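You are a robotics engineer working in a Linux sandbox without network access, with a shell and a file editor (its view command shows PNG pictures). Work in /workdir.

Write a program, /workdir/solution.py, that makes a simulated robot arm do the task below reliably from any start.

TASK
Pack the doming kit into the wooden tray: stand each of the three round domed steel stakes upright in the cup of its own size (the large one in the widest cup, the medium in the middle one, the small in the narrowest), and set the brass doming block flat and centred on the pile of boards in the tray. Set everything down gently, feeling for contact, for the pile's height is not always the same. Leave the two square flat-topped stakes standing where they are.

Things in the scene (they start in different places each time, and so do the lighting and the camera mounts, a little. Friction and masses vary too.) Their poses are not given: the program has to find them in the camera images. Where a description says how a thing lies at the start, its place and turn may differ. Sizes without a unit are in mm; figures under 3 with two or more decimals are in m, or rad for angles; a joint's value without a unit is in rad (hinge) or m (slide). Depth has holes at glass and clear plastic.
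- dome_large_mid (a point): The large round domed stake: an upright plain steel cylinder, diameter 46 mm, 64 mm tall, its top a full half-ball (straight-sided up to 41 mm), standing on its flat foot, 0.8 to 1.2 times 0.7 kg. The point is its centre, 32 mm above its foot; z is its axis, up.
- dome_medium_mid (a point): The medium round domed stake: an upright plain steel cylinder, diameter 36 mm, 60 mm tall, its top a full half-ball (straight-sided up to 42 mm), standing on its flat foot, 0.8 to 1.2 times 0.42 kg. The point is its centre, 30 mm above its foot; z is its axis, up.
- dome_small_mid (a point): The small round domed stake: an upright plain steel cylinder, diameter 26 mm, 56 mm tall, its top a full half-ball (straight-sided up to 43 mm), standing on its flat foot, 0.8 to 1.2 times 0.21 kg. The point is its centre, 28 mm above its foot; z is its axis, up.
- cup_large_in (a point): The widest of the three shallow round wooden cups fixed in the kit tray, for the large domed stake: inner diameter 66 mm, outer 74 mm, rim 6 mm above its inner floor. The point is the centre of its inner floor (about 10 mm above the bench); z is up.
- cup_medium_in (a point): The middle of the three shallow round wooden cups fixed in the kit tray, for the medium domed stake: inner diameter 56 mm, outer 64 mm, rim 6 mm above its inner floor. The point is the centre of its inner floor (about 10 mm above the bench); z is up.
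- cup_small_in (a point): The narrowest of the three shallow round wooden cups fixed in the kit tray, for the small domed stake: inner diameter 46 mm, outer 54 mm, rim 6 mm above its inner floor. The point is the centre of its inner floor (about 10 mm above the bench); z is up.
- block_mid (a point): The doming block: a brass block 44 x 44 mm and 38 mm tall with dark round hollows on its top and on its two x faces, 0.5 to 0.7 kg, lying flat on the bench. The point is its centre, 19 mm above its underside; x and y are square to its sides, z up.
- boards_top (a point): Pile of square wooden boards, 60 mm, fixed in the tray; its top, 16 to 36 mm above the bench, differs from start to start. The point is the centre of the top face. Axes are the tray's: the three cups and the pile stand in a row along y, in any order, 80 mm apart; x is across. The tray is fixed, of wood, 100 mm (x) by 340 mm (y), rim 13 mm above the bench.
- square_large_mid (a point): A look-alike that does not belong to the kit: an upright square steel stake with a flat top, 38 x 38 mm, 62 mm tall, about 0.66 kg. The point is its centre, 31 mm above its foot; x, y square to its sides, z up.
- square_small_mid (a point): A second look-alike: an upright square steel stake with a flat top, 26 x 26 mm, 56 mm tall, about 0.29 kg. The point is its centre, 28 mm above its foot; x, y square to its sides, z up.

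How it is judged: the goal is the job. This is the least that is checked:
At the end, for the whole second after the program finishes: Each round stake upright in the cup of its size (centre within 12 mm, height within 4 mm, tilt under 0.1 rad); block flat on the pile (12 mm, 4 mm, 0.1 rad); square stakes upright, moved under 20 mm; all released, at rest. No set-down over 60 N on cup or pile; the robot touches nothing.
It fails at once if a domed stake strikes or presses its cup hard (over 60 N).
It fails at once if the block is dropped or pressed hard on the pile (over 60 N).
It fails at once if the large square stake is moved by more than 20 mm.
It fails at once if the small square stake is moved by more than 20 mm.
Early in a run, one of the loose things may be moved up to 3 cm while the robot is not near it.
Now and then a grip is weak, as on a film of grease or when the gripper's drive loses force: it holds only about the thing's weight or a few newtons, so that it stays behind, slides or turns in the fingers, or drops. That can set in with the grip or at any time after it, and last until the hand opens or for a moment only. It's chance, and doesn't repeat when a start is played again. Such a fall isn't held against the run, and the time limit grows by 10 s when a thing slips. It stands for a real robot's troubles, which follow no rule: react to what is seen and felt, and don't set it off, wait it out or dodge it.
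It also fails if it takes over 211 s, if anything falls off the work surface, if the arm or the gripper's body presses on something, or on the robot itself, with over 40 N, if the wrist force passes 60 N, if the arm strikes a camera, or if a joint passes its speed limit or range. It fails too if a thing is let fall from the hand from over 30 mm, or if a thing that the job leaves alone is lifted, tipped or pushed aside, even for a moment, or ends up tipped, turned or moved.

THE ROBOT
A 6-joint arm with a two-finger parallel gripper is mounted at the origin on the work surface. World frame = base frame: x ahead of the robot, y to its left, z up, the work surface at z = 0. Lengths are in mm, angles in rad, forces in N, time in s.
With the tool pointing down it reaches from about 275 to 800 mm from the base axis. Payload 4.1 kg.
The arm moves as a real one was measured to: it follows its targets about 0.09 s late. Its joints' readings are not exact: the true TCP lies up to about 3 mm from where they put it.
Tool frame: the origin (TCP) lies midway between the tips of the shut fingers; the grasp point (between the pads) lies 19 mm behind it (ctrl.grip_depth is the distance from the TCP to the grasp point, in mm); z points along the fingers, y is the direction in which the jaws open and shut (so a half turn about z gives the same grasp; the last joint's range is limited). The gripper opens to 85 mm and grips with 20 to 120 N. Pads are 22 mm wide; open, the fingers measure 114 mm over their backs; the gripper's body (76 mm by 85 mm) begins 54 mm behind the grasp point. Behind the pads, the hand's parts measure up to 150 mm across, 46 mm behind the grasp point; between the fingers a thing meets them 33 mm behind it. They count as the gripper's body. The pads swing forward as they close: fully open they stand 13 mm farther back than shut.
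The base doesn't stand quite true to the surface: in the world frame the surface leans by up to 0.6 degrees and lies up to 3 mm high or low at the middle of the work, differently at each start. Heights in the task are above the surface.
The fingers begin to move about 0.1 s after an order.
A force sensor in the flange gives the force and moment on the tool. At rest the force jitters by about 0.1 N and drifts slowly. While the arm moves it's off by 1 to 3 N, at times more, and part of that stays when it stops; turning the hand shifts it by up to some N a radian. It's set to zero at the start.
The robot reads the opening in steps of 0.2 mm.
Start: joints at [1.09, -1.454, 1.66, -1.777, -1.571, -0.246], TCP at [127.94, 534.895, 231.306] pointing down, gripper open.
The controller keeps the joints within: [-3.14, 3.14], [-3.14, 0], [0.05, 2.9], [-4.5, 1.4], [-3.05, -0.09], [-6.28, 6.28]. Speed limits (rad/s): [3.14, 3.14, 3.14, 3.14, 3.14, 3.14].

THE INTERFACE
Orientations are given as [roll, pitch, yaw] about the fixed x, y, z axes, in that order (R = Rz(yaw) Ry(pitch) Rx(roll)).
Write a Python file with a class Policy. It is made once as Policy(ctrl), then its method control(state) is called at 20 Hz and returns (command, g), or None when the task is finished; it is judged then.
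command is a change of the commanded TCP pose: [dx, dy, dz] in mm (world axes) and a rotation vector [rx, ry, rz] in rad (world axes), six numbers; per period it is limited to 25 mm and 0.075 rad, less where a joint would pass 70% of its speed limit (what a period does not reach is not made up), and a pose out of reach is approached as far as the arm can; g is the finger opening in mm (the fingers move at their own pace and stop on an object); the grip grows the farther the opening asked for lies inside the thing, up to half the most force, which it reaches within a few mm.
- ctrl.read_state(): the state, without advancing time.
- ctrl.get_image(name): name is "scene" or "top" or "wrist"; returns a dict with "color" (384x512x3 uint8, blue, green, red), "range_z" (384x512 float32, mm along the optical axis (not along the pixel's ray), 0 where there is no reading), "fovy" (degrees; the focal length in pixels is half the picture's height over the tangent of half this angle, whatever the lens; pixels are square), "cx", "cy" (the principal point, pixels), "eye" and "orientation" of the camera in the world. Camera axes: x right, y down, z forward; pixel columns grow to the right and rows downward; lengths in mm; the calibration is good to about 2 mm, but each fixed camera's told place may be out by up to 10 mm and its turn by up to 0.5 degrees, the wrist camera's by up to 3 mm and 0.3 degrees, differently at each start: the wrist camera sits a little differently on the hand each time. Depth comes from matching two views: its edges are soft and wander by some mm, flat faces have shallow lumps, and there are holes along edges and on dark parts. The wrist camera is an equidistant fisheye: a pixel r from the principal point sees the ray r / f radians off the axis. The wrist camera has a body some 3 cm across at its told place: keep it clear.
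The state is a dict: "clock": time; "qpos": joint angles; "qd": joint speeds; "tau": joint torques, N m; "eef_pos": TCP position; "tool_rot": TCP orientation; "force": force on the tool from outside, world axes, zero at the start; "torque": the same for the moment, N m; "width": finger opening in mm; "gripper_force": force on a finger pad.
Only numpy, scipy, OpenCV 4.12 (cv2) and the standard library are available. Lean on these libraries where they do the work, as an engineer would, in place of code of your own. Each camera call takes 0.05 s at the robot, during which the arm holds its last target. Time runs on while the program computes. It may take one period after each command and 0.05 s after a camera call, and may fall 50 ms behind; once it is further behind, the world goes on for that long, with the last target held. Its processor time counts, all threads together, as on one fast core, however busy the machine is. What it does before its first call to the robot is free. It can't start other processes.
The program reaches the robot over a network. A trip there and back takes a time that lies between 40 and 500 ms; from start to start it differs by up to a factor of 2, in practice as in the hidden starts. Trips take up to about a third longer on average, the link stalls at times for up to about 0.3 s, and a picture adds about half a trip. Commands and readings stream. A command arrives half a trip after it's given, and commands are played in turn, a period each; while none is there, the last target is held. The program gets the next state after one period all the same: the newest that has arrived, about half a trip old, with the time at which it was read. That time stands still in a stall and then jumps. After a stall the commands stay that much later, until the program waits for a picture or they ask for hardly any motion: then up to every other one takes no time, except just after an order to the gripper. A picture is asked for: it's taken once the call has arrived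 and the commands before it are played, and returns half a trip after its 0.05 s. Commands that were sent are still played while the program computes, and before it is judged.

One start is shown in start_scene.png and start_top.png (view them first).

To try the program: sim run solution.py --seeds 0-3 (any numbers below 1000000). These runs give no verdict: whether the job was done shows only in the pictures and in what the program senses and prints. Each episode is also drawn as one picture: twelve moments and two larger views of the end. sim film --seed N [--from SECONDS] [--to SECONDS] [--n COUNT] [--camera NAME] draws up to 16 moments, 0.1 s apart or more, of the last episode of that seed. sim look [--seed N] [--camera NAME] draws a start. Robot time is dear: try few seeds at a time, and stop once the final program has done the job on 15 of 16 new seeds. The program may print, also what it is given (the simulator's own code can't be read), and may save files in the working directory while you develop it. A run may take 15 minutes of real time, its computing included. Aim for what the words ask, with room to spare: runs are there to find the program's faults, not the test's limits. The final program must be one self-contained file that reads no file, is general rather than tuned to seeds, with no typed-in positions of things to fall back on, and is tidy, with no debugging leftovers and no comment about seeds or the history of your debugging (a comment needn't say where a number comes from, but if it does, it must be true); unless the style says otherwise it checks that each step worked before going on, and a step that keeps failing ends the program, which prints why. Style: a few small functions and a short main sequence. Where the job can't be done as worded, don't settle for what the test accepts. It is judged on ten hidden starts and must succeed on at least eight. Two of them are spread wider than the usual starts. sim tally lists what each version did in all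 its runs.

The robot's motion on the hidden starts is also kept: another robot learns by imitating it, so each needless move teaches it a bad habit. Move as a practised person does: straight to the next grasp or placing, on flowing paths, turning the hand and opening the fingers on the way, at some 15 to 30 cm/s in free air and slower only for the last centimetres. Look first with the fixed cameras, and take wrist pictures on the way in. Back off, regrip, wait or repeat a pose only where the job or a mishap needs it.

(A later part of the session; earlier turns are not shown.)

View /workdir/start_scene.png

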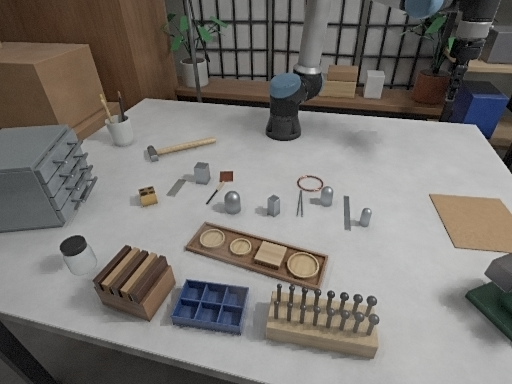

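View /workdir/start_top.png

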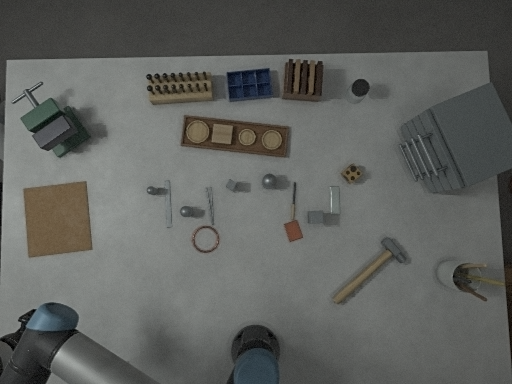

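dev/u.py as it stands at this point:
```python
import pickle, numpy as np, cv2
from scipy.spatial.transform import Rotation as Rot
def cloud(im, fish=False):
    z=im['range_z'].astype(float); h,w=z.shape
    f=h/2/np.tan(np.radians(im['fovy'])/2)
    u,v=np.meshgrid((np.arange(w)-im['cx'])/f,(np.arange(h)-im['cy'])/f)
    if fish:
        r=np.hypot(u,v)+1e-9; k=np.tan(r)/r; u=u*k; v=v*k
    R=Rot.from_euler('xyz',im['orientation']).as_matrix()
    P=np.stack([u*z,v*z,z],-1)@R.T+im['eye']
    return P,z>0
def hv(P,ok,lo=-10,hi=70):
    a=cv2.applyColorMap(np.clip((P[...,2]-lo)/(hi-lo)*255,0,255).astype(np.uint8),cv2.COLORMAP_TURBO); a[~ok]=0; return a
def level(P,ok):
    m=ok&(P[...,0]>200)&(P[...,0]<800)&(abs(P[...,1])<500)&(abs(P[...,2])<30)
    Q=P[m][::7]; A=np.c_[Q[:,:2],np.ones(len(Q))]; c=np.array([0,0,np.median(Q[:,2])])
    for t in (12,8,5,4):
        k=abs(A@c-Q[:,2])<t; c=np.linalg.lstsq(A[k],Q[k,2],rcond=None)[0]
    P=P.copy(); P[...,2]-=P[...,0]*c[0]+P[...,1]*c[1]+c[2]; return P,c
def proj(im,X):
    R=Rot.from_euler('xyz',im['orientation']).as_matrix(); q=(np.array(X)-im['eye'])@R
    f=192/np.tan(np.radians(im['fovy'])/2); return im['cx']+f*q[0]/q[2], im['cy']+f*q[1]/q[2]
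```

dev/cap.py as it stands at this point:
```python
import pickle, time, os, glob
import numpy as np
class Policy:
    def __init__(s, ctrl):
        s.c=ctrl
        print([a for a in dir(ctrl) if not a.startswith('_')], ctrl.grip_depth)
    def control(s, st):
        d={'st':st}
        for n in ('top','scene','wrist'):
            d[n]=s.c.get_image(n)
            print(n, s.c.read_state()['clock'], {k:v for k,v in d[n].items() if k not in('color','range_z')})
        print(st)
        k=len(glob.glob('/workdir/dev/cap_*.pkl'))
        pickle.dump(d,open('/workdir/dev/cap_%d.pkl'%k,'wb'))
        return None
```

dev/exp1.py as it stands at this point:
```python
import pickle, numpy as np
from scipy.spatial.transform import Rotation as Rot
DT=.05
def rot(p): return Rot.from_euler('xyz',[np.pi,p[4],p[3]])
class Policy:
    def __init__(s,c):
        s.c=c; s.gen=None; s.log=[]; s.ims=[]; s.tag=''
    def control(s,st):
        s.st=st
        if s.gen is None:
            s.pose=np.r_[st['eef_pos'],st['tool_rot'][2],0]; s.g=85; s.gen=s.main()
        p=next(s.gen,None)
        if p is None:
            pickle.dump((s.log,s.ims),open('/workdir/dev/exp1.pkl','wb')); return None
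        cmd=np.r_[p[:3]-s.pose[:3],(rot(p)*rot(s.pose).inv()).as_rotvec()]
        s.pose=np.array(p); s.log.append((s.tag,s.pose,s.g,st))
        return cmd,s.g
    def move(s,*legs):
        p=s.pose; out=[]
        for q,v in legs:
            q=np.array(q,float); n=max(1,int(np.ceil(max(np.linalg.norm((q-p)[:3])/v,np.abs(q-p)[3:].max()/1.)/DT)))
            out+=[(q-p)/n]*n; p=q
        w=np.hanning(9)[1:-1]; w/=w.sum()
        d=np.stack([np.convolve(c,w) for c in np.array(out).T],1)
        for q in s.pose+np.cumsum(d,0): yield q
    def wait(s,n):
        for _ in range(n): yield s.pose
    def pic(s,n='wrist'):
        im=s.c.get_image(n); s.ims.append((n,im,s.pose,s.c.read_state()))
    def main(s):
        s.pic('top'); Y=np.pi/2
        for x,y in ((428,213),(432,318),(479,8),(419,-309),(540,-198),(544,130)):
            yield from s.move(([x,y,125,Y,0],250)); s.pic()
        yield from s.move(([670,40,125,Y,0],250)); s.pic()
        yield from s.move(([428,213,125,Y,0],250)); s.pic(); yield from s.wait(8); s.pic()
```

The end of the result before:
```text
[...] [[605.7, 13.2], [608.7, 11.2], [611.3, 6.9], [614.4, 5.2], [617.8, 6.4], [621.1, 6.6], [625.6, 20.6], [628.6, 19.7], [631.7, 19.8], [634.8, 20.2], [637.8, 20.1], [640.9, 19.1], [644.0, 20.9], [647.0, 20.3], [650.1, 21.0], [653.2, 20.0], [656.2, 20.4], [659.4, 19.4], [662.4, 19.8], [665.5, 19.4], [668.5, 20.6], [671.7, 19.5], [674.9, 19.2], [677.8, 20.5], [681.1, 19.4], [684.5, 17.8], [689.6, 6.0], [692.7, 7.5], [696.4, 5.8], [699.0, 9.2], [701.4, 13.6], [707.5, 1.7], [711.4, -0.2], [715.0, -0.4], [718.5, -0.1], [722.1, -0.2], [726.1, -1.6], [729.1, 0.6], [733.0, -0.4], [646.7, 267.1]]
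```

```bash
cd /workdir/dev; python3 - <<'E'
s=open('exp1.py').read()
s=s[:s.index('    def main')].replace('exp1.pkl','exp2.pkl')+'''    def press(s,tag,v,fmax,depth):
        s.tag=tag; f0=s.st['force'][2]; z0=s.pose[2]
        while s.st['force'][2]-f0<fmax and s.pose[2]>z0-depth: yield s.pose-[0,0,v*DT,0,0]
        yield from s.wait(12)
    def main(s):
        Y=np.pi/2; x,y=433.5,203.3
        s.g=60
        yield from s.move(([x,y,125,Y,0],250)); s.pic()
        yield from s.move(([x,y,18.6,Y,0],150)); s.tag='close'; s.g=39
        yield from s.wait(15)
        for k in range(12):
            s.g=37-k*.75; yield from s.wait(5)
        s.g=26; yield from s.wait(8); s.tag='lift'
        yield from s.move(([x,y,110,Y,0],200)); s.pic()
        yield from s.move(([x,y,20,Y,0],150)); yield from s.wait(8)
        yield from s.press('press',1.5,14,4)
        s.tag='up'; yield from s.move(([x,y,20,Y,0],50)); s.g=34.5; yield from s.wait(15)
        yield from s.press('press2',1.5,25,4)
        s.tag='up'; yield from s.move(([x,y,18.6,Y,0],50));s.tag='open'; s.g=55; yield from s.wait(15)
        yield from s.move(([x,y,110,Y,0],200))
'''
open('exp2.py','w').write(s)
E
cd ..; sim run dev/exp2.py --seeds 1; cd dev; python3 - <<'E'
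from u import *
log,ims=pickle.load(open('exp2.pkl','rb'))
for i,(tag,p,g,st) in enumerate(log):
    if tag and (i%2==0 or tag in('open',)): print(tag,i,round(st['clock'],2),'cz',round(p[2],2),'z',st['eef_pos'][2].round(2),'g',g,'w',round(st['width'],1),'gf',round(st['gripper_force'],1),st['force'].round(1))
t=[]
for n,im,pose,st in ims:
    P,ok=cloud(im,True); t.append(np.hstack([im['color'],hv(P,ok,0,170)]))
cv2.imwrite('m.png',np.vstack(t))
E
```

View /workdir/dev/m.png

```text
seed 1: ran (19.04 s)
  peaks (forces smoothed over 0.04 s; joint_speed as a share of its limit): {'wrist_N': 27.06, 'joint_speed': 0.21}
seed 1 drawn, picture: /workdir/pics/film_12_1.png
1 run
close 66 3.61 cz 18.6 z 35.58 g 39 w 60.0 gf 0.0 [ 1.1  1.2 -0.6]
close 68 3.72 cz 18.6 z 24.13 g 39 w 60.0 gf 0.0 [ 0.8  1.1 -0.9]
close 70 3.82 cz 18.6 z 19.73 g 39 w 60.0 gf 0.0 [ 1.1  1.7 -1.1]
close 72 3.92 cz 18.6 z 18.63 g 39 w 60.0 gf 0.0 [ 0.5  1.7 -0. ]
close 74 4.02 cz 18.6 z 18.58 g 39 w 48.1 gf 0.0 [0.6 1.4 0. ]
close 76 4.12 cz 18.6 z 18.66 g 39 w 39.1 gf 0.0 [0.7 1.7 0. ]
close 78 4.2 cz 18.6 z 18.61 g 39 w 38.9 gf 0.0 [ 0.6  1.5 -0.2]
close 80 4.3 cz 18.6 z 18.6 g 37.0 w 38.9 gf 0.0 [ 0.4  1.6 -0.1]
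close 82 4.41 cz 18.6 z 18.6 g 37.0 w 38.9 gf 0.0 [0.6 1.5 0.1]
close 84 4.52 cz 18.6 z 18.6 g 37.0 w 38.9 gf 0.0 [ 0.8  1.6 -0.2]
close 86 4.61 cz 18.6 z 18.61 g 36.25 w 38.9 gf 0.0 [ 0.6  1.7 -0.4]
close 88 4.71 cz 18.6 z 18.63 g 36.25 w 37.1 gf 0.0 [ 0.7  1.2 -0.2]
close 90 4.82 cz 18.6 z 18.61 g 35.5 w 37.1 gf 0.1 [ 0.8  1.9 -0.2]
close 92 4.9 cz 18.6 z 18.63 g 35.5 w 37.1 gf 0.1 [0.6 1.6 0.2]
close 94 5.0 cz 18.6 z 18.69 g 35.5 w 36.2 gf 0.4 [1.3 1.2 0.2]
close 96 5.1 cz 18.6 z 18.68 g 34.75 w 36.2 gf 0.4 [ 1.3  1.7 -0.2]
close 98 5.22 cz 18.6 z 18.74 g 34.75 w 35.7 gf 6.2 [0.3 1.3 2.6]
close 100 5.31 cz 18.6 z 18.73 g 34.0 w 35.7 gf 6.3 [0.6 1.3 2. ]
close 102 5.42 cz 18.6 z 18.75 g 34.0 w 35.7 gf 6.3 [0.8 1.3 1.9]
close 104 5.5 cz 18.6 z 18.83 g 34.0 w 35.2 gf 20.0 [-0.3  0.8  4. ]
close 106 5.62 cz 18.6 z 18.82 g 33.25 w 35.2 gf 20.0 [-0.3  0.9  4.1]
close 108 5.68 cz 18.6 z 18.84 g 33.25 w 34.9 gf 32.9 [-1.3  0.7  7.4]
close 110 5.81 cz 18.6 z 18.89 g 32.5 w 34.7 gf 35.8 [-1.   0.8  5.8]
close 112 5.91 cz 18.6 z 18.87 g 32.5 w 34.7 gf 35.8 [-0.8  0.9  5.7]
close 114 6.0 cz 18.6 z 18.96 g 32.5 w 34.3 gf 52.7 [-1.5  0.6  7.3]
close 116 6.12 cz 18.6 z 18.95 g 31.75 w 34.3 gf 52.7 [-1.2  0.8  7.2]
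close 118 6.2 cz 18.6 z 18.97 g 31.75 w 34.2 gf 58.9 [-1.2  1.1  8. ]
close 120 6.32 cz 18.6 z 19.0 g 31.0 w 34.2 gf 58.9 [-1.3  0.7  7.4]
close 122 6.42 cz 18.6 z 18.98 g 31.0 w 34.2 gf 58.9 [-1.2  0.7  7.6]
close 124 6.51 cz 18.6 z 18.98 g 31.0 w 34.2 gf 58.9 [-1.   0.8  7.7]
close 126 6.6 cz 18.6 z 18.99 g 30.25 w 34.2 gf 58.9 [-1.1  1.   7.6]
close 128 6.7 cz 18.6 z 18.99 g 30.25 w 34.2 gf 58.9 [-1.3  0.8  7.6]
close 130 6.78 cz 18.6 z 18.98 g 29.5 w 34.2 gf 58.9 [-1.2  0.7  7.6]
close 132 6.92 cz 18.6 z 18.99 g 29.5 w 34.2 gf 58.9 [-1.4  0.9  7.5]
close 134 7.02 cz 18.6 z 18.98 g 29.5 w 34.2 gf 58.9 [-1.1  0.9  7.8]
close 136 7.06 cz 18.6 z 18.98 g 28.75 w 34.2 gf 58.9 [-1.4  1.   7.6]
close 138 7.21 cz 18.6 z 18.98 g 28.75 w 34.2 gf 58.9 [-1.3  0.6  7.7]
close 140 7.3 cz 18.6 z 18.97 g 26 w 34.2 gf 58.9 [-1.4  0.8  7.4]
close 142 7.4 cz 18.6 z 18.98 g 26 w 34.2 gf 58.9 [-1.1  0.9  7.6]
close 144 7.5 cz 18.6 z 18.98 g 26 w 34.2 gf 58.9 [-1.3  1.   7.8]
close 146 7.62 cz 18.6 z 18.96 g 26 w 34.2 gf 58.9 [-1.1  1.1  7.6]
lift 148 7.69 cz 18.93 z 18.99 g 26 w 34.2 gf 58.9 [-1.4  0.8  7.4]
lift 150 7.8 cz 23.84 z 18.98 g 26 w 34.2 gf 58.9 [-1.4  0.8  8. ]
lift 152 7.9 cz 37.21 z 18.99 g 26 w 34.2 gf 58.9 [-1.3  0.8  7.7]
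lift 154 8.01 cz 55.16 z 18.98 g 26 w 34.2 gf 58.9 [-1.3  0.9  7.6]
lift 156 8.11 cz 73.44 z 19.28 g 26 w 34.2 gf 60.0 [ 0.4  1.2 -5.4]
lift 158 8.21 cz 91.39 z 23.92 g 26 w 34.2 gf 60.1 [ 0.7  1.8 -6.8]
lift 160 8.31 cz 104.76 z 36.61 g 26 w 34.2 gf 60.1 [ 0.4  1.2 -5.6]
lift 162 8.42 cz 109.67 z 55.6 g 26 w 34.2 gf 60.1 [ 0.9  1.2 -4.6]
lift 164 8.52 cz 109.73 z 73.92 g 26 w 34.2 gf 60.1 [ 0.1  1.2 -4.8]
lift 166 9.03 cz 105.7 z 109.68 g 26 w 34.2 gf 60.1 [ 0.6  1.1 -4.7]
lift 168 9.12 cz 94.73 z 109.66 g 26 w 34.2 gf 60.1 [ 0.6  1.  -4.6]
lift 170 9.21 cz 80.0 z 109.63 g 26 w 34.2 gf 60.1 [ 0.4  1.  -4.4]
lift 172 9.32 cz 65.0 z 108.83 g 26 w 34.2 gf 60.1 [ 0.4  1.5 -3.8]
lift 174 9.43 cz 50.0 z 103.0 g 26 w 34.2 gf 60.1 [ 0.5  0.9 -3.5]
lift 176 9.53 cz 35.27 z 91.19 g 26 w 34.2 gf 60.1 [ 0.3  1.4 -4.1]
lift 178 9.6 cz 24.3 z 80.26 g 26 w 34.2 gf 60.1 [ 0.8  1.6 -4. ]
lift 180 9.67 cz 20.27 z 70.23 g 26 w 34.2 gf 60.1 [ 1.5  0.7 -4.6]
lift 182 9.82 cz 20.0 z 47.73 g 26 w 34.2 gf 60.1 [ 1.3  1.  -4. ]
lift 184 9.93 cz 20.0 z 32.48 g 26 w 34.2 gf 60.1 [ 0.5  0.9 -5.5]
lift 186 10.02 cz 20.0 z 23.64 g 26 w 34.2 gf 60.1 [ 0.8  1.4 -6. ]
lift 188 10.12 cz 20.0 z 19.98 g 26 w 34.2 gf 60.1 [ 1.   1.  -4.3]
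press 190 10.22 cz 19.92 z 19.64 g 26 w 34.2 gf 60.1 [ 1.6  0.8 -4.5]
press 192 10.31 cz 19.77 z 19.68 g 26 w 34.2 gf 60.1 [ 1.2  0.9 -4.2]
press 194 10.38 cz 19.62 z 19.68 g 26 w 34.2 gf 60.1 [ 1.4  0.9 -4.2]
press 196 10.5 cz 19.47 z 19.68 g 26 w 34.2 gf 60.1 [ 1.2  0.7 -4. ]
press 198 10.59 cz 19.32 z 19.61 g 26 w 34.2 gf 60.1 [ 1.2  0.8 -4.2]
press 200 10.68 cz 19.17 z 19.48 g 26 w 34.2 gf 60.1 [ 1.2  0.6 -4.2]
press 202 10.82 cz 19.02 z 19.3 g 26 w 34.2 gf 60.1 [ 1.5  0.8 -4.2]
press 204 10.93 cz 18.87 z 19.15 g 26 w 34.2 gf 60.2 [ 1.4  0.6 -2.9]
press 206 11.03 cz 18.72 z 19.11 g 26 w 34.2 gf 60.5 [ 1.2  0.9 -0.8]
press 208 11.11 cz 18.58 z 19.08 g 26 w 34.2 gf 60.5 [0.8 0.9 1. ]
press 210 11.21 cz 18.42 z 19.06 g 26 w 34.2 gf 60.8 [0.2 0.5 3.3]
press 212 11.32 cz 18.28 z 19.02 g 26 w 34.2 gf 61.2 [-0.2  0.4  6.4]
press 214 11.42 cz 18.13 z 18.98 g 26 w 34.2 gf 61.5 [-0.7  0.2  8.4]
press 216 11.53 cz 18.13 z 18.96 g 26 w 34.2 gf 61.8 [-0.9 -0.1 11.2]
press 218 11.6 cz 18.13 z 18.95 g 26 w 34.2 gf 62.0 [-1.3  0.2 12.8]
press 220 11.72 cz 18.13 z 18.92 g 26 w 34.2 gf 62.3 [-1.9 -0.2 15.6]
press 222 11.8 cz 18.13 z 18.9 g 26 w 34.2 gf 62.4 [-2.  -0.3 15.9]
press 224 11.93 cz 18.13 z 18.9 g 26 w 34.2 gf 62.4 [-1.9 -0.3 15.9]
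press 226 12.02 cz 18.13 z 18.91 g 26 w 34.2 gf 62.4 [-2.  -0.2 16. ]
up 228 12.12 cz 18.43 z 18.91 g 26 w 34.2 gf 62.4 [-1.7 -0.4 15.7]
up 230 12.22 cz 19.3 z 18.9 g 26 w 34.2 gf 62.4 [-1.8 -0.1 15.8]
up 232 12.33 cz 19.93 z 18.9 g 26 w 34.2 gf 62.4 [-2.  -0.4 15.9]
up 234 12.43 cz 20.0 z 18.95 g 34.5 w 34.2 gf 62.0 [ 0.1  0.3 11.1]
up 236 12.5 cz 20.0 z 19.06 g 34.5 w 34.2 gf 60.8 [2.5 1.1 1.5]
up 238 12.57 cz 20.0 z 19.15 g 34.5 w 34.2 gf 60.1 [ 1.2  0.8 -4.2]
up 240 12.69 cz 20.0 z 19.62 g 34.5 w 34.2 gf 60.1 [ 0.8  1.3 -3.7]
up 242 12.77 cz 20.0 z 19.72 g 34.5 w 34.2 gf 60.1 [ 0.7  1.  -3.9]
up 244 12.92 cz 20.0 z 19.71 g 34.5 w 34.7 gf 38.2 [ 0.6  1.1 -3.9]
up 246 13.02 cz 20.0 z 19.69 g 34.5 w 34.7 gf 38.2 [ 0.9  1.  -4.2]
up 248 13.12 cz 20.0 z 19.7 g 34.5 w 34.7 gf 38.2 [ 1.   1.3 -3.9]
press2 250 13.22 cz 19.85 z 19.7 g 34.5 w 34.7 gf 38.2 [ 0.8  1.1 -4.3]
press2 252 13.33 cz 19.7 z 19.7 g 34.5 w 34.7 gf 38.2 [ 0.8  1.2 -4. ]
press2 254 13.4 cz 19.55 z 19.7 g 34.5 w 34.7 gf 38.2 [ 0.8  1.1 -4. ]
press2 256 13.49 cz 19.4 z 19.67 g 34.5 w 34.7 gf 38.2 [ 0.9  1.2 -4.1]
press2 258 13.61 cz 19.25 z 19.51 g 34.5 w 34.7 gf 38.2 [ 1.1  1.1 -4.2]
press2 260 13.71 cz 19.1 z 19.38 g 34.5 w 34.7 gf 38.2 [ 0.9  1.1 -4.3]
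press2 262 13.78 cz 18.95 z 19.26 g 34.5 w 34.7 gf 38.2 [ 0.9  1.2 -4.4]
press2 264 13.93 cz 18.8 z 19.04 g 34.5 w 34.7 gf 38.4 [ 0.5  1.4 -3.7]
press2 266 14.02 cz 18.65 z 19.01 g 34.5 w 34.7 gf 38.5 [ 0.5  1.1 -1.8]
press2 268 14.1 cz 18.5 z 18.97 g 34.5 w 34.7 gf 38.6 [-0.2  1.4  0.3]
press2 270 14.22 cz 18.35 z 18.96 g 34.5 w 34.7 gf 38.9 [-0.1  1.   2.1]
press2 272 14.3 cz 18.2 z 18.92 g 34.5 w 34.7 gf 39.1 [-0.8  1.   5.4]
press2 274 14.42 cz 18.05 z 18.88 g 34.5 w 34.7 gf 39.4 [-1.6  0.8  7.8]
press2 276 14.49 cz 17.9 z 18.87 g 34.5 w 34.7 gf 39.5 [-1.7  0.8 10. ]
press2 278 14.61 cz 17.75 z 18.83 g 34.5 w 34.7 gf 39.8 [-2.3  0.9 12.4]
press2 280 14.72 cz 17.6 z 18.79 g 34.5 w 34.7 gf 40.0 [-2.6  0.7 15. ]
press2 282 14.82 cz 17.45 z 18.77 g 34.5 w 34.7 gf 40.2 [-2.9  0.4 16.9]
press2 284 14.93 cz 17.3 z 18.73 g 34.5 w 34.7 gf 40.4 [-3.6  0.8 19.8]
press2 286 15.03 cz 17.3 z 18.69 g 34.5 w 34.7 gf 40.6 [-3.6  0.2 21.7]
press2 288 15.07 cz 17.3 z 18.71 g 34.5 w 34.7 gf 40.7 [-3.9  0.5 22.8]
press2 290 15.21 cz 17.3 z 18.65 g 34.5 w 34.7 gf 41.0 [-4.6 -0.1 25.9]
press2 292 15.33 cz 17.3 z 18.65 g 34.5 w 34.7 gf 41.1 [-4.6  0.1 26.4]
press2 294 15.4 cz 17.3 z 18.63 g 34.5 w 34.7 gf 41.1 [-4.4  0.2 26.4]
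press2 296 15.52 cz 17.3 z 18.65 g 34.5 w 34.7 gf 41.1 [-4.4  0.1 26.3]
up 298 15.6 cz 17.51 z 18.66 g 34.5 w 34.7 gf 41.1 [-4.5 -0.  26.4]
up 300 15.72 cz 18.11 z 18.65 g 34.5 w 34.7 gf 41.1 [-4.3  0.1 26.3]
up 302 15.82 cz 18.55 z 18.64 g 34.5 w 34.7 gf 41.1 [-4.5  0.4 26.2]
open 304 15.89 cz 18.6 z 18.66 g 55 w 34.7 gf 41.0 [-3.9  0.3 24.5]
open 305 15.97 cz 18.6 z 18.72 g 55 w 34.7 gf 40.1 [-0.3  1.2 16.5]
open 306 16.03 cz 18.6 z 18.81 g 55 w 34.7 gf 39.1 [2.5 1.8 8.2]
open 307 16.08 cz 18.6 z 18.86 g 55 w 34.7 gf 38.9 [2.3 1.2 5.6]
open 308 16.12 cz 18.6 z 18.89 g 55 w 34.7 gf 38.7 [1.9 1.1 4. ]
open 309 16.18 cz 18.6 z 18.91 g 55 w 34.7 gf 38.6 [1.8 0.9 3.2]
open 310 16.23 cz 18.6 z 18.92 g 55 w 34.7 gf 38.6 [1.6 1.1 3.4]
open 311 16.27 cz 18.6 z 18.87 g 55 w 36.0 gf 1.0 [-0.4  1.1 -2.1]
open 312 16.32 cz 18.6 z 18.64 g 55 w 43.0 gf 0.0 [0.6 1.3 0.1]
open 313 16.33 cz 18.6 z 18.63 g 55 w 45.4 gf 0.0 [0.7 1.1 0.1]
open 314 16.37 cz 18.6 z 18.62 g 55 w 50.3 gf 0.0 [0.5 0.9 0.1]
open 315 16.42 cz 18.6 z 18.61 g 55 w 54.7 gf 0.0 [ 0.8  1.1 -0.1]
open 316 16.52 cz 18.6 z 18.61 g 55 w 55.1 gf 0.0 [ 0.6  1.  -0.3]
open 317 16.57 cz 18.6 z 18.6 g 55 w 55.1 gf 0.0 [ 0.9  1.  -0. ]
open 318 16.62 cz 18.6 z 18.61 g 55 w 55.1 gf 0.0 [ 0.6  1.  -0.1]
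open 319 16.68 cz 18.93 z 18.59 g 55 w 55.1 gf 0.0 [ 0.5  0.9 -0.3]
open 320 16.73 cz 20.41 z 18.61 g 55 w 55.1 gf 0.0 [0.4 1.1 0.1]
open 321 16.77 cz 23.84 z 18.63 g 55 w 55.1 gf 0.0 [ 0.7  0.9 -0.1]
open 322 16.82 cz 29.55 z 18.62 g 55 w 55.1 gf 0.0 [0.4 0.8 0. ]
open 323 16.85 cz 37.21 z 18.61 g 55 w 55.1 gf 0.0 [0.4 1.  0.1]
open 324 16.9 cz 46.02 z 18.6 g 55 w 55.1 gf 0.0 [ 0.7  1.  -0. ]
open 325 16.98 cz 55.16 z 18.63 g 55 w 55.1 gf 0.0 [ 0.6  0.9 -0.2]
open 326 17.02 cz 64.3 z 18.96 g 55 w 55.1 gf 0.0 [ 0.4  0.8 -0.3]
open 327 17.07 cz 73.44 z 20.14 g 55 w 55.1 gf 0.0 [ 0.7  0.7 -1.2]
open 328 17.09 cz 82.58 z 20.83 g 55 w 55.1 gf 0.0 [ 0.7  0.9 -1.1]
open 329 17.14 cz 91.39 z 24.21 g 55 w 55.1 gf 0.0 [ 0.5  1.5 -1.1]
open 330 17.23 cz 99.05 z 34.36 g 55 w 55.1 gf 0.0 [ 0.8  1.6 -2. ]
open 331 17.27 cz 104.76 z 42.49 g 55 w 55.1 gf 0.0 [ 0.7  0.4 -0.4]
open 332 17.32 cz 108.19 z 51.4 g 55 w 55.1 gf 0.0 [ 0.8  0.8 -1.7]
open 333 17.37 cz 109.67 z 58.98 g 55 w 55.1 gf 0.0 [ 1.4  0.5 -1.1]
open 334 17.43 cz 110.0 z 69.68 g 55 w 55.1 gf 0.0 [ 0.6  0.7 -0.8]
```

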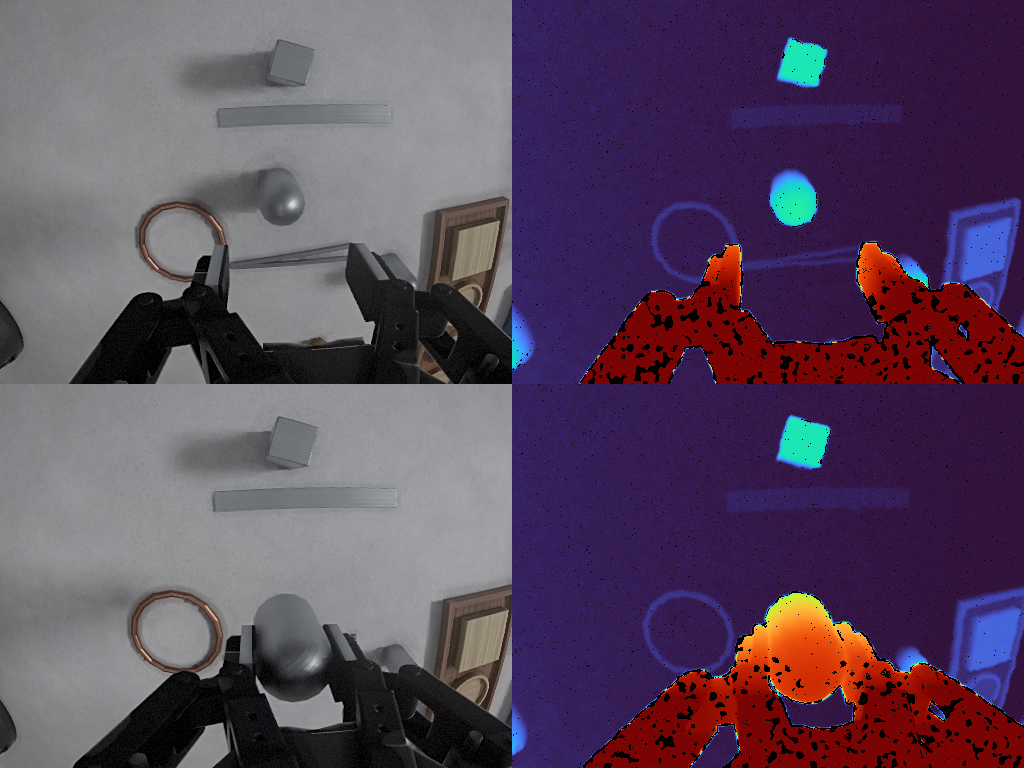

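```bash
cd /workdir; cat > solution.py <<'E'
"""Pack the doming kit: three domed stakes into their cups, the block onto the pile.

Lengths are in mm.  The z of things, of the tray and of point clouds is the height
above the bench.  A pose of the hand is [x, y, z, yaw, tilt] in the robot's frame,
tilt being the turn about the jaw axis away from pointing straight down.
"""
from dataclasses import dataclass, replace
from itertools import permutations

import cv2
import numpy as np
from scipy.ndimage import map_coordinates
from scipy.optimize import least_squares, linear_sum_assignment
from scipy.spatial.transform import Rotation


@dataclass(frozen=True)
class Shape:
    name: str
    domed: bool
    width: float
    height: float
    seat: float = 0.0       # outer width of its cup or pile
    tips: float = 0.0       # height of the TCP above its foot when gripped


LARGE = Shape("large domed stake", True, 46, 64, seat=74, tips=19)
MEDIUM = Shape("medium domed stake", True, 36, 60, seat=64, tips=16)
SMALL = Shape("small domed stake", True, 26, 56, seat=54, tips=15)
BLOCK = Shape("doming block", False, 44, 38, seat=60, tips=9)
KIT = (LARGE, MEDIUM, SMALL, BLOCK)
SHAPES = KIT + (Shape("large square stake", False, 38, 62),
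                Shape("small square stake", False, 26, 56))

TRAY_SIZE = np.array([100.0, 340.0])
SLOTS = (-120.0, -40.0, 40.0, 120.0)
TRAY_FLOOR, TRAY_RIM, CUP_FLOOR, CUP_RIM = 6.0, 13.0, 10.0, 16.0
UP = np.array([0.0, 0.0, 1.0])


class Failure(Exception):
    """The job cannot go on."""


# ---------------------------------------------------------------- seeing

class View:
    """A camera's picture as coloured points, levelled to the bench."""

    def __init__(self, image, fisheye=False):
        depth = image["range_z"]
        valid = depth > 0
        if fisheye:
            reach = cv2.dilate(depth, None) - cv2.erode(np.where(valid, depth, 1e4), None)
            valid &= reach < 12             # soft edges make points that hang in the air
            valid[1::2] = valid[:, 1::2] = False
        rows, cols = np.nonzero(valid)
        focal = depth.shape[0] / 2 / np.tan(np.radians(image["fovy"]) / 2)
        rays = np.c_[cols - image["cx"], rows - image["cy"]] / focal
        if fisheye:
            angle = np.linalg.norm(rays, axis=1, keepdims=True) + 1e-9
            rays *= np.tan(angle) / angle
        turn = Rotation.from_euler("xyz", image["orientation"]).as_matrix()
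        self.eye = np.array(image["eye"])
        self.points = np.c_[rays, np.ones(len(rays))] * depth[valid][:, None] @ turn.T + self.eye
        self.colours = image["color"][valid].astype(float)
        self.plane = fit_bench(self.points)
        self.points[:, 2] -= self.bench(self.points)

    def bench(self, xy):
        """The robot-frame z of the bench under xy."""
        return xy[..., :2] @ self.plane[:2] + self.plane[2]


def fit_bench(points):
    near = points[::11]
    near = near[(np.abs(near[:, 2]) < 35) & (np.hypot(near[:, 0], near[:, 1]) < 850)]
    rows = np.c_[near[:, :2], np.ones(len(near))]
    plane = np.array([0, 0, np.percentile(near[:, 2], 35)])
    for band in (8, 5, 3, 2, 2):
        inside = np.abs(rows @ plane - near[:, 2]) < band
        plane = np.linalg.lstsq(rows[inside], near[inside, 2], rcond=None)[0]
    return plane


def clusters(points, chosen, least, cell=4.0):
    """Index arrays of the groups of chosen points that touch as seen from above."""
    index = np.flatnonzero(chosen & (np.hypot(points[:, 0], points[:, 1]) < 900))
    if not len(index):
        return []
    cells = ((points[index, :2] - points[index, :2].min(0)) / cell).astype(int)
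    grid = np.zeros(cells.max(0) + 1, np.uint8)
    grid[tuple(cells.T)] = 1
    labels = cv2.connectedComponents(grid)[1][tuple(cells.T)]
    return [index[labels == k] for k in np.flatnonzero(np.bincount(labels) >= least)]


def outline(points):
    """Centre, sides (short, long) and yaw of the short side of the points' least rectangle."""
    centre, sides, degrees = cv2.minAreaRect(points[:, :2].astype(np.float32))
    yaw = np.radians(degrees) + (np.pi / 2 if sides[0] > sides[1] else 0)
    return np.array(centre), np.sort(sides), yaw


def about_z(yaw):
    return Rotation.from_rotvec(yaw * UP)


def apart(points, place):
    """Horizontal distance."""
    return np.linalg.norm(points[..., :2] - place[:2], axis=-1)


def warmth(colours):
    """About 0 for steel and the bench, over 0.1 for wood and brass."""
    return (colours[..., 2] - colours[..., 0]) / (colours.sum(-1) + 1)


@dataclass
class Thing:
    shape: Shape
    centre: np.ndarray
    turn: Rotation
    misfit: float = 0.0

    @property
    def axis(self):
        return self.turn.apply(UP)

    def distance(self, points):
        """Signed distance of points from the surface."""
        x, y, z = ((points - self.centre) @ self.turn.as_matrix()).T
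        radius, half = self.shape.width / 2, self.shape.height / 2
        if self.shape.domed:
            side = np.hypot(np.hypot(x, y), np.maximum(z - half + radius, 0)) - radius
            return np.maximum(side, -half - z)
        return np.maximum(np.maximum(np.abs(x), np.abs(y)) - radius, np.abs(z) - half)

    def fitted(self, points, axes):
        """The thing shifted, and turned about the given axes, to lie on the points."""
        points = points[::1 + len(points) // 300]

        def moved(p):
            return replace(self, centre=self.centre + p[:3],
                           turn=Rotation.from_rotvec(p[3:] @ axes / 30) * self.turn)

        fit = least_squares(lambda p: np.r_[moved(p).distance(points), 0.1 * p],
                            np.zeros(3 + len(axes)), loss="soft_l1", ftol=1e-3, max_nfev=25)
        thing = moved(fit.x)
        thing.misfit = np.minimum(np.abs(thing.distance(points)), 4).mean()
        return thing


def standing(shape, points):
    centre, _, yaw = outline(points[points[:, 2] > points[:, 2].max() - 20])
    return Thing(shape, np.r_[centre, shape.height / 2], about_z(yaw))


def find_things(view, tray):
    """The six loose things in the top view, told apart by size, colour and a dome's glint."""
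    points = view.points
    blobs, costs = [], []
    for blob in clusters(points, (points[:, 2] > 32) & ~tray.covers(points), least=20):
        centre, sides, _ = outline(points[blob])
        top = np.percentile(points[blob, 2], 85)
        if sides[1] > 80 or top > 80:
            continue
        area = cv2.contourArea(cv2.convexHull(points[blob, :2].astype(np.float32)))
        cap = blob[(points[blob, 2] > top - 8) & (apart(points[blob], centre) < sides[0] / 2 - 2)]
        light = view.colours[cap if len(cap) else blob].mean(1)
        glint = np.clip(np.ptp(light) / np.median(light) / 0.6, 0, 1)
        brass = np.median(warmth(view.colours[blob])) > 0.06
        blobs.append(points[blob])
        costs.append([((top - s.height) / 4) ** 2
                      + ((np.sqrt(area) - s.width * (0.89 if s.domed else 1)) / 4) ** 2
                      + 6 * (brass != (s is BLOCK))
                      + 6 * (s is not BLOCK) * abs(glint - s.domed) for s in SHAPES])
        DEBUG.append((centre.round(), round(top,1), round(np.sqrt(area),1), round(np.ptp(light) / np.median(light),2), round(np.median(warmth(view.colours[blob])),2), np.round(costs[-1],1)))
    if len(blobs) < len(SHAPES):
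        raise Failure(f"only {len(blobs)} of the six loose things can be seen")
    return {SHAPES[s]: standing(SHAPES[s], blobs[b]) for b, s in zip(*linear_sum_assignment(costs))}

DEBUG=[]

def on_seat(shape, xy):
    """Which points, given from a slot's centre, lie on the shape's cup or pile."""
    return np.linalg.norm(xy, ord=2 if shape.domed else np.inf, axis=-1) < shape.seat / 2


@dataclass
class Tray:
    centre: np.ndarray
    yaw: float
    order: tuple = ()       # the shape that belongs in each slot
    pile: float = 0.0

    def local(self, points):
        return (points[:, :2] - self.centre) @ about_z(self.yaw).as_matrix()[:2, :2]

    def covers(self, points, margin=0):
        return (np.abs(self.local(points)) < TRAY_SIZE / 2 + margin).all(1)

    def seat(self, shape):
        """Where the middle of the shape's foot belongs."""
        along = about_z(self.yaw).apply([0, SLOTS[self.order.index(shape)], 0])
        return np.r_[self.centre, CUP_FLOOR if shape.domed else self.pile] + along

    def relief(self):
        """Heights in the tray's frame on a 1 mm grid, and the index of the tray's centre."""
        xy = np.moveaxis(np.mgrid[-90:91, -210:211], 0, -1)
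        inset = (TRAY_SIZE / 2 - np.abs(xy)).min(-1)
        heights = np.select([inset > 6, inset > 0], [TRAY_FLOOR, TRAY_RIM]).astype(np.float32)
        for shape, slot in zip(self.order, SLOTS):
            cell = np.s_[50:131, int(slot) + 170:int(slot) + 251]
            around = xy[cell] - [0, slot]
            heights[cell][on_seat(shape, around)] = CUP_RIM if shape.domed else self.pile
            if shape.domed:
                heights[cell][np.linalg.norm(around, axis=-1) < shape.seat / 2 - 4] = CUP_FLOOR
        return heights, np.array([90, 210])

    def fitted(self, points, blurs):
        """The tray moved so that its relief matches the points, from coarse to fine."""
        points = points[(points[:, 2] < 42) & self.covers(points, margin=25)]
        sample = points[::1 + len(points) // 2500]
        heights, middle = self.relief()

        def moved(p):
            return replace(self, centre=self.centre + p[:2], yaw=self.yaw + p[2] / 100)

        def misfit(p, relief):
            cells = (moved(p).local(sample) + middle).T
            return map_coordinates(relief, cells, order=1, output=float) - sample[:, 2]

        shift = np.zeros(3)
        for blur in blurs:
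            shift = least_squares(misfit, shift, args=(cv2.GaussianBlur(heights, (0, 0), blur),),
                                  loss="soft_l1", f_scale=2, ftol=1e-3, max_nfev=12).x
        tray = moved(shift)
        boards = points[apart(points, tray.seat(BLOCK)) < 24, 2]
        return replace(tray, pile=np.median(boards)) if len(boards) > 40 else tray


def find_tray(view):
    """The tray in the top view, its slots told apart by the pale wood's outline and height."""
    points, colours = view.points, view.colours
    wood = (warmth(colours) > 0.07) & (points[:, 2] > 3) & (points[:, 2] < 42)
    boxes = [outline(points[blob]) for blob in clusters(points, wood, least=1000)]
    centre, sides, yaw = min(boxes, key=lambda box: np.abs(box[1] - TRAY_SIZE).sum(),
                             default=(None, np.zeros(2), None))
    if np.abs(sides - TRAY_SIZE).max() > 30:
        raise Failure("the tray cannot be seen")
    tray = Tray(centre, (yaw + np.pi / 2) % np.pi - np.pi / 2)
    inside = tray.covers(points)
    xy, heights = tray.local(points[inside]), points[inside, 2]
    pale = colours[inside, 1] / (colours[inside, 2] + 1)
    shifts = np.mgrid[-4:5:2, -4:5:2].reshape(2, -1).T
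    scores, levels = [], []
    for slot in SLOTS:
        around = xy - [0, slot]
        cell = (np.abs(around) < 40).all(1)
        levels.append(np.median(heights[(np.abs(around) < 20).all(1)]))
        scores.append([max(np.corrcoef(on_seat(s, around[cell] - d), pale[cell])[0, 1] for d in shifts)
                       + 0.05 * (s is BLOCK) * levels[-1] for s in KIT])
    DEBUG.append((sides.round(), np.round(levels,1), np.round(scores,2)))
    order = tuple(KIT[k] for k in linear_sum_assignment(scores, maximize=True)[1])
    return replace(tray, order=order, pile=levels[order.index(BLOCK)]).fitted(points, blurs=(4,))
E
cat > dev/t1.py <<'E'
import sys,glob,pickle,time; sys.path.insert(0,'/workdir')
from solution import *
import solution as S
np.set_printoptions(suppress=True,linewidth=200)
for fn in sorted(glob.glob('/workdir/dev/cap_*.pkl')):
    d=pickle.load(open(fn,'rb')); S.DEBUG.clear()
    t=time.process_time(); v=View(d['top']); t1=time.process_time(); tr=find_tray(v); t2=time.process_time(); th=find_things(v,tr); t3=time.process_time()
    print(fn,np.round([t1-t,t2-t1,t3-t2],3),tr.centre.round(1),round(tr.yaw,3),[s.name[:3] for s in tr.order],tr.pile.round(1))
    for x in S.DEBUG: print('  ',*x)
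log,ims=pickle.load(open('/workdir/dev/exp1.pkl','rb'))
tr=find_tray(View(ims[0][1])); print(tr.centre,tr.yaw,tr.pile)
for k in (3,6,7):
    t=time.process_time(); v=View(ims[k][1],True);t1=time.process_time(); q=tr.fitted(v.points,(8,1.5)); print(q.centre,q.yaw,q.pile,t1-t,time.process_time()-t1)
for d in ((20,0),(0,25),(-20,-20),(0,-25),(20,20)):
    q=replace(tr,centre=tr.centre+d).fitted(v.points,(8,1.5)); print(d,q.centre,q.yaw,q.pile)
E
OMP_NUM_THREADS=1 OPENBLAS_NUM_THREADS=1 python3 dev/t1.py
```

```text
/workdir/dev/cap_0.pkl [0.02  0.047 0.013] [666.1  28.7] 0.145 ['lar', 'sma', 'med', 'dom'] 20.7
   [105. 342.] [ 6.5  9.6  7.2 20.7] [[0.69 0.56 0.43 0.86]
 [0.41 0.62 0.82 1.05]
 [0.64 0.84 0.74 1.11]
 [0.74 0.77 0.63 1.91]]
   [ 420. -313.] 62.8 40.5 0.29 -0.01 [ 3.2  8.1 24.8 45.1  3.3 18.9]
   [427. 216.] 56.5 28.3 2.33 -0.01 [13.5  1.6  1.7 42.7 13.7  6.4]
   [432. 319.] 54.6 22.9 0.14 -0.01 [30.6 11.7  4.8 51.1 19.1  2.1]
   [480.   8.] 40.0 34.5 0.79 0.13 [44.5 31.3 30.   5.9 42.9 32.5]
   [ 542. -200.] 62.1 39.1 2.19 -0.01 [ 0.4  3.4 18.3 43.6  6.1 19.1]
   [547. 131.] 54.0 19.2 1.4 -0.01 [35.7 12.5  1.2 60.4 32.   9.1]
/workdir/dev/cap_1.pkl [0.019 0.045 0.013] [ 678.7 -135.1] -0.155 ['dom', 'sma', 'lar', 'med'] 21.9
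   [106. 343.] [22.1 11.1  9.9  9.9] [[0.73 0.73 0.58 1.94]
 [0.43 0.68 0.87 1.18]
 [0.89 0.69 0.56 1.16]
 [0.65 0.87 0.71 1.24]]
   [ 379. -217.] 56.8 30.8 2.79 0.01 [ 9.6  0.7  3.7 38.9 10.9  7.5]
   [ 450. -337.] 56.1 25.7 0.11 -0.0 [23.3  8.4  5.4 47.4 12.7  1.1]
   [502.  65.] 62.1 36.2 0.13 -0.01 [ 6.3  6.  17.7 46.1  1.5 10.2]
   [527. 327.] 53.0 19.3 1.83 0.0 [36.8 13.2  1.5 58.  32.9  9.4]
   [572. -83.] 61.9 36.9 2.88 0.0 [ 1.3  1.7 14.1 44.8  6.1 15.7]
   [602. 299.] 38.9 39.3 1.17 0.14 [45.6 37.2 40.7  1.4 45.5 41.4]
/workdir/dev/cap_2.pkl [0.011 0.044 0.013] [630.2  20. ] -0.118 ['dom', 'lar', 'med', 'sma'] 23.7
   [103. 342.] [23.5  9.6 11.6 11.7] [[0.72 0.74 0.59 2.01]
 [0.82 0.67 0.5  1.09]
 [0.68 0.87 0.73 1.29]
 [0.38 0.64 0.79 1.16]]
   [365. 415.] 56.2 28.3 2.47 -0.0 [13.9  1.8  1.6 42.2 14.   6.3]
   [408. 224.] 53.2 20.7 1.6 -0.0 [32.9 10.9  0.9 54.2 29.6  8.3]
   [ 462. -394.] 63.1 39.4 2.73 -0.0 [ 0.2  4.  19.6 46.7  6.2 20.3]
   [489. -40.] 56.6 23.3 0.13 -0.0 [27.7 10.2  4.7 54.3 16.7  1.8]
   [510.  71.] 63.6 39.0 0.19 -0.0 [ 4.4  8.  23.6 48.6  2.1 16.1]
   [ 573. -255.] 39.4 39.6 1.04 0.14 [43.9 36.1 40.2  1.3 44.1 40.8]
/workdir/dev/cap_3.pkl [0.012 0.044 0.013] [ 675.3 -102.1] 0.02 ['med', 'dom', 'lar', 'sma'] 30.7
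   [102. 340.] [ 9.2 30.7  9.5  8.9] [[0.58 0.84 0.67 1.14]
 [0.7  0.72 0.55 2.36]
 [0.82 0.64 0.47 1.08]
 [0.43 0.68 0.86 1.02]]
   [ 348. -419.] 53.6 19.3 1.7 0.01 [36.  12.7  1.3 59.3 32.2  9.2]
   [438. -81.] 63.0 37.7 0.14 0.0 [ 5.4  7.2 20.9 47.4  1.4 13. ]
   [ 473. -231.] 54.8 22.8 0.07 0.0 [31.1 12.3  5.4 51.8 18.4  1.5]
   [522. 402.] 60.7 37.2 2.38 0.0 [ 1.5  1.7 13.8 41.2  6.1 15.3]
   [527. -26.] 56.9 27.9 2.81 0.01 [13.8  1.7  1.5 44.7 14.   6.3]
   [537.  73.] 41.4 37.2 1.04 0.14 [38.7 29.2 31.6  3.6 38.5 33.1]
/workdir/dev/cap_4.pkl [0.011 0.044 0.013] [633.   62.4] -0.065 ['sma', 'med', 'dom', 'lar'] 29.2
   [105. 341.] [10.7  8.1 29.4 11.4] [[0.46 0.7  0.9  1.15]
 [0.66 0.84 0.7  1.11]
 [0.65 0.63 0.5  2.19]
 [0.69 0.57 0.42 1.09]]
   [401. 304.] 51.9 19.0 2.5 0.0 [39.2 14.7  2.1 57.  34.9 10.1]
   [416.  46.] 54.4 20.7 0.14 -0.01 [36.1 14.7  5.2 56.8 23.8  3.3]
   [440. 210.] 63.8 40.7 0.26 -0.01 [ 3.4  9.  26.5 48.3  3.3 19.9]
   [ 483. -353.] 39.9 35.7 0.91 0.14 [44.  32.  32.   4.6 42.8 34. ]
   [494.  19.] 57.5 27.3 3.27 -0.0 [14.3  1.8  1.2 47.1 14.4  6.2]
   [ 509. -209.] 62.5 36.2 2.91 -0.01 [ 1.5  1.5 13.3 47.3  6.2 15.1]
/workdir/dev/cap_5.pkl [0.011 0.044 0.015] [684.4  17.6] -0.14 ['med', 'lar', 'sma', 'dom'] 17.7
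   [104. 342.] [11.9 10.2 10.  17.6] [[0.58 0.83 0.69 1.27]
 [0.82 0.67 0.52 1.13]
 [0.42 0.67 0.85 1.13]
 [0.72 0.78 0.63 1.78]]
   [423. -62.] 58.9 29.1 2.92 0.0 [10.4  0.6  2.7 47.4 11.6  7.1]
   [ 438. -328.] 54.6 27.8 0.29 -0.0 [19.4  6.   4.5 39.6 12.9  3.3]
   [445. 372.] 62.7 41.4 0.24 -0.01 [ 3.7  9.6 27.3 44.5  3.1 20. ]
   [467.  20.] 39.8 37.5 0.88 0.14 [43.4 33.5 35.4  2.8 42.9 36.8]
   [563. 171.] 62.3 39.5 2.88 0.0 [ 0.3  3.8 19.1 44.1  6.1 19.8]
   [557. -82.] 52.2 16.8 1.72 0.0 [45.2 18.3  3.4 65.1 40.1 12.2]
/workdir/dev/cap_6.pkl [0.012 0.045 0.014] [686.4 -10. ] -0.078 ['lar', 'dom', 'med', 'sma'] 27.3
   [103. 341.] [10.  27.4 10.6 11.2] [[0.79 0.65 0.48 1.1 ]
 [0.67 0.71 0.54 2.19]
 [0.62 0.8  0.68 1.2 ]
 [0.28 0.54 0.73 1.03]]
   [ 447. -207.] 62.3 39.2 0.17 -0.0 [ 4.6  7.8 22.9 44.3  1.8 15.1]
   [465. 353.] 54.7 28.5 0.1 -0.0 [20.1  7.6  6.9 38.5 10.   1.5]
   [479. -27.] 40.1 39.0 0.96 0.13 [42.  33.8 37.6  1.8 42.1 38.4]
   [ 501. -446.] 53.3 20.9 1.3 0.0 [32.2 10.5  0.8 54.  28.9  8.1]
   [570. -58.] 60.9 36.8 3.0 0.01 [ 1.7  1.5 13.2 42.   6.2 14.8]
   [576. 278.] 56.6 30.8 2.73 0.0 [ 9.8  0.8  3.7 38.5 11.   7.5]
/workdir/dev/cap_7.pkl [0.011 0.046 0.015] [ 630.8 -109.4] -0.039 ['dom', 'lar', 'sma', 'med'] 32.1
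   [104. 338.] [32.1 10.5  9.7  7.9] [[0.75 0.78 0.6  2.47]
 [0.74 0.55 0.45 1.07]
 [0.47 0.68 0.88 1.08]
 [0.72 0.89 0.72 1.13]]
   [338. 365.] 52.0 21.6 2.13 -0.0 [32.3 10.8  1.1 49.5 29.   8.2]
   [ 400. -358.] 56.6 26.4 0.09 -0.0 [21.7  7.8  5.8 46.9 11.1  0.9]
   [433. 183.] 61.5 39.3 0.11 -0.0 [ 5.4  8.3 23.1 42.   1.2 14.1]
   [ 433. -194.] 63.8 35.7 1.71 0.0 [ 1.7  1.7 13.7 52.   6.5 15.7]
   [471. -11.] 38.7 36.7 0.68 0.09 [47.1 35.6 36.1  3.4 46.  37.8]
   [500.  50.] 57.8 26.0 1.59 0.0 [16.3  2.6  0.7 50.6 16.   6.2]
/workdir/dev/cap_8.pkl [0.012 0.045 0.014] [619.6 136.4] 0.079 ['med', 'dom', 'lar', 'sma'] 27.3
   [102. 343.] [10.5 27.2  9.   9.9] [[0.59 0.79 0.65 1.18]
 [0.75 0.77 0.62 2.24]
 [0.69 0.55 0.41 0.93]
 [0.39 0.63 0.83 1.07]]
   [ 390. -359.] 40.1 41.1 0.92 0.13 [41.7 35.9 42.   0.8 42.6 42.1]
   [403. 310.] 56.7 30.4 2.4 -0.01 [10.3  0.8  3.3 39.4 11.4  7.2]
   [458. -72.] 53.6 22.7 0.1 -0.01 [32.5 13.   5.3 49.4 20.1  2.1]
   [476.  60.] 62.3 35.9 2.37 -0.01 [ 1.8  1.3 12.7 46.8  6.3 14.6]
   [474. 215.] 62.0 39.1 0.13 -0.01 [ 5.1  8.  22.8 43.6  1.4 14.3]
   [517. -96.] 51.7 18.9 2.29 -0.0 [39.7 15.   2.3 56.9 35.3 10.3]
/workdir/dev/cap_9.pkl [0.011 0.046 0.014] [688.1  13.4] 0.08 ['dom', 'med', 'sma', 'lar'] 22.5
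   [107. 346.] [22.5  9.5 10.6  8.5] [[0.76 0.77 0.61 1.98]
 [0.6  0.78 0.64 1.1 ]
 [0.31 0.56 0.79 1.  ]
 [0.69 0.54 0.39 0.88]]
   [ 368. -283.] 59.1 27.6 1.92 0.01 [12.7  1.3  1.8 50.7 13.3  6.8]
   [453.  65.] 40.6 35.6 0.88 0.14 [42.1 30.4 30.7  4.8 41.1 32.7]
   [461. 193.] 62.0 38.9 0.19 -0.0 [ 4.6  7.3 21.9 43.5  1.9 14.5]
   [ 518. -313.] 54.8 26.2 0.1 0.0 [23.7  8.7  5.6 43.4 12.9  1.1]
   [527. -47.] 61.7 38.0 2.81 0.01 [ 0.9  2.4 15.8 43.4  6.  17. ]
   [534. 203.] 55.0 19.3 2.1 0.02 [34.3 11.7  1.  62.3 30.9  8.9]
[666.10220386  28.67539083] 0.14505685169050134 20.65721253814937
[671.53964114  17.86624232] 0.1485806593703841 20.187987163712314 0.009400939999999913 0.014277600000000001
[672.20860762  17.78278789] 0.14513952071298114 20.22432300353028 0.0058594599999999275 0.015526260000000125
[671.18886975  16.13958242] 0.14765625222968734 20.157880260135585 0.005242309999999861 0.014523330000000056
(20, 0) [671.46005313  15.98648758] 0.14634596023053578 20.16563857548968
(0, 25) [671.34870776  15.97882728] 0.1482603161516397 20.163208270386068
(-20, -20) [671.32338822  15.93896345] 0.1466529032909995 20.162416542553043
(0, -25) [671.33334263  15.96406617] 0.14781800293220146 20.16358046146859
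(20, 20) [671.41016584  16.12043623] 0.14561825436953355 20.16405419279296
```

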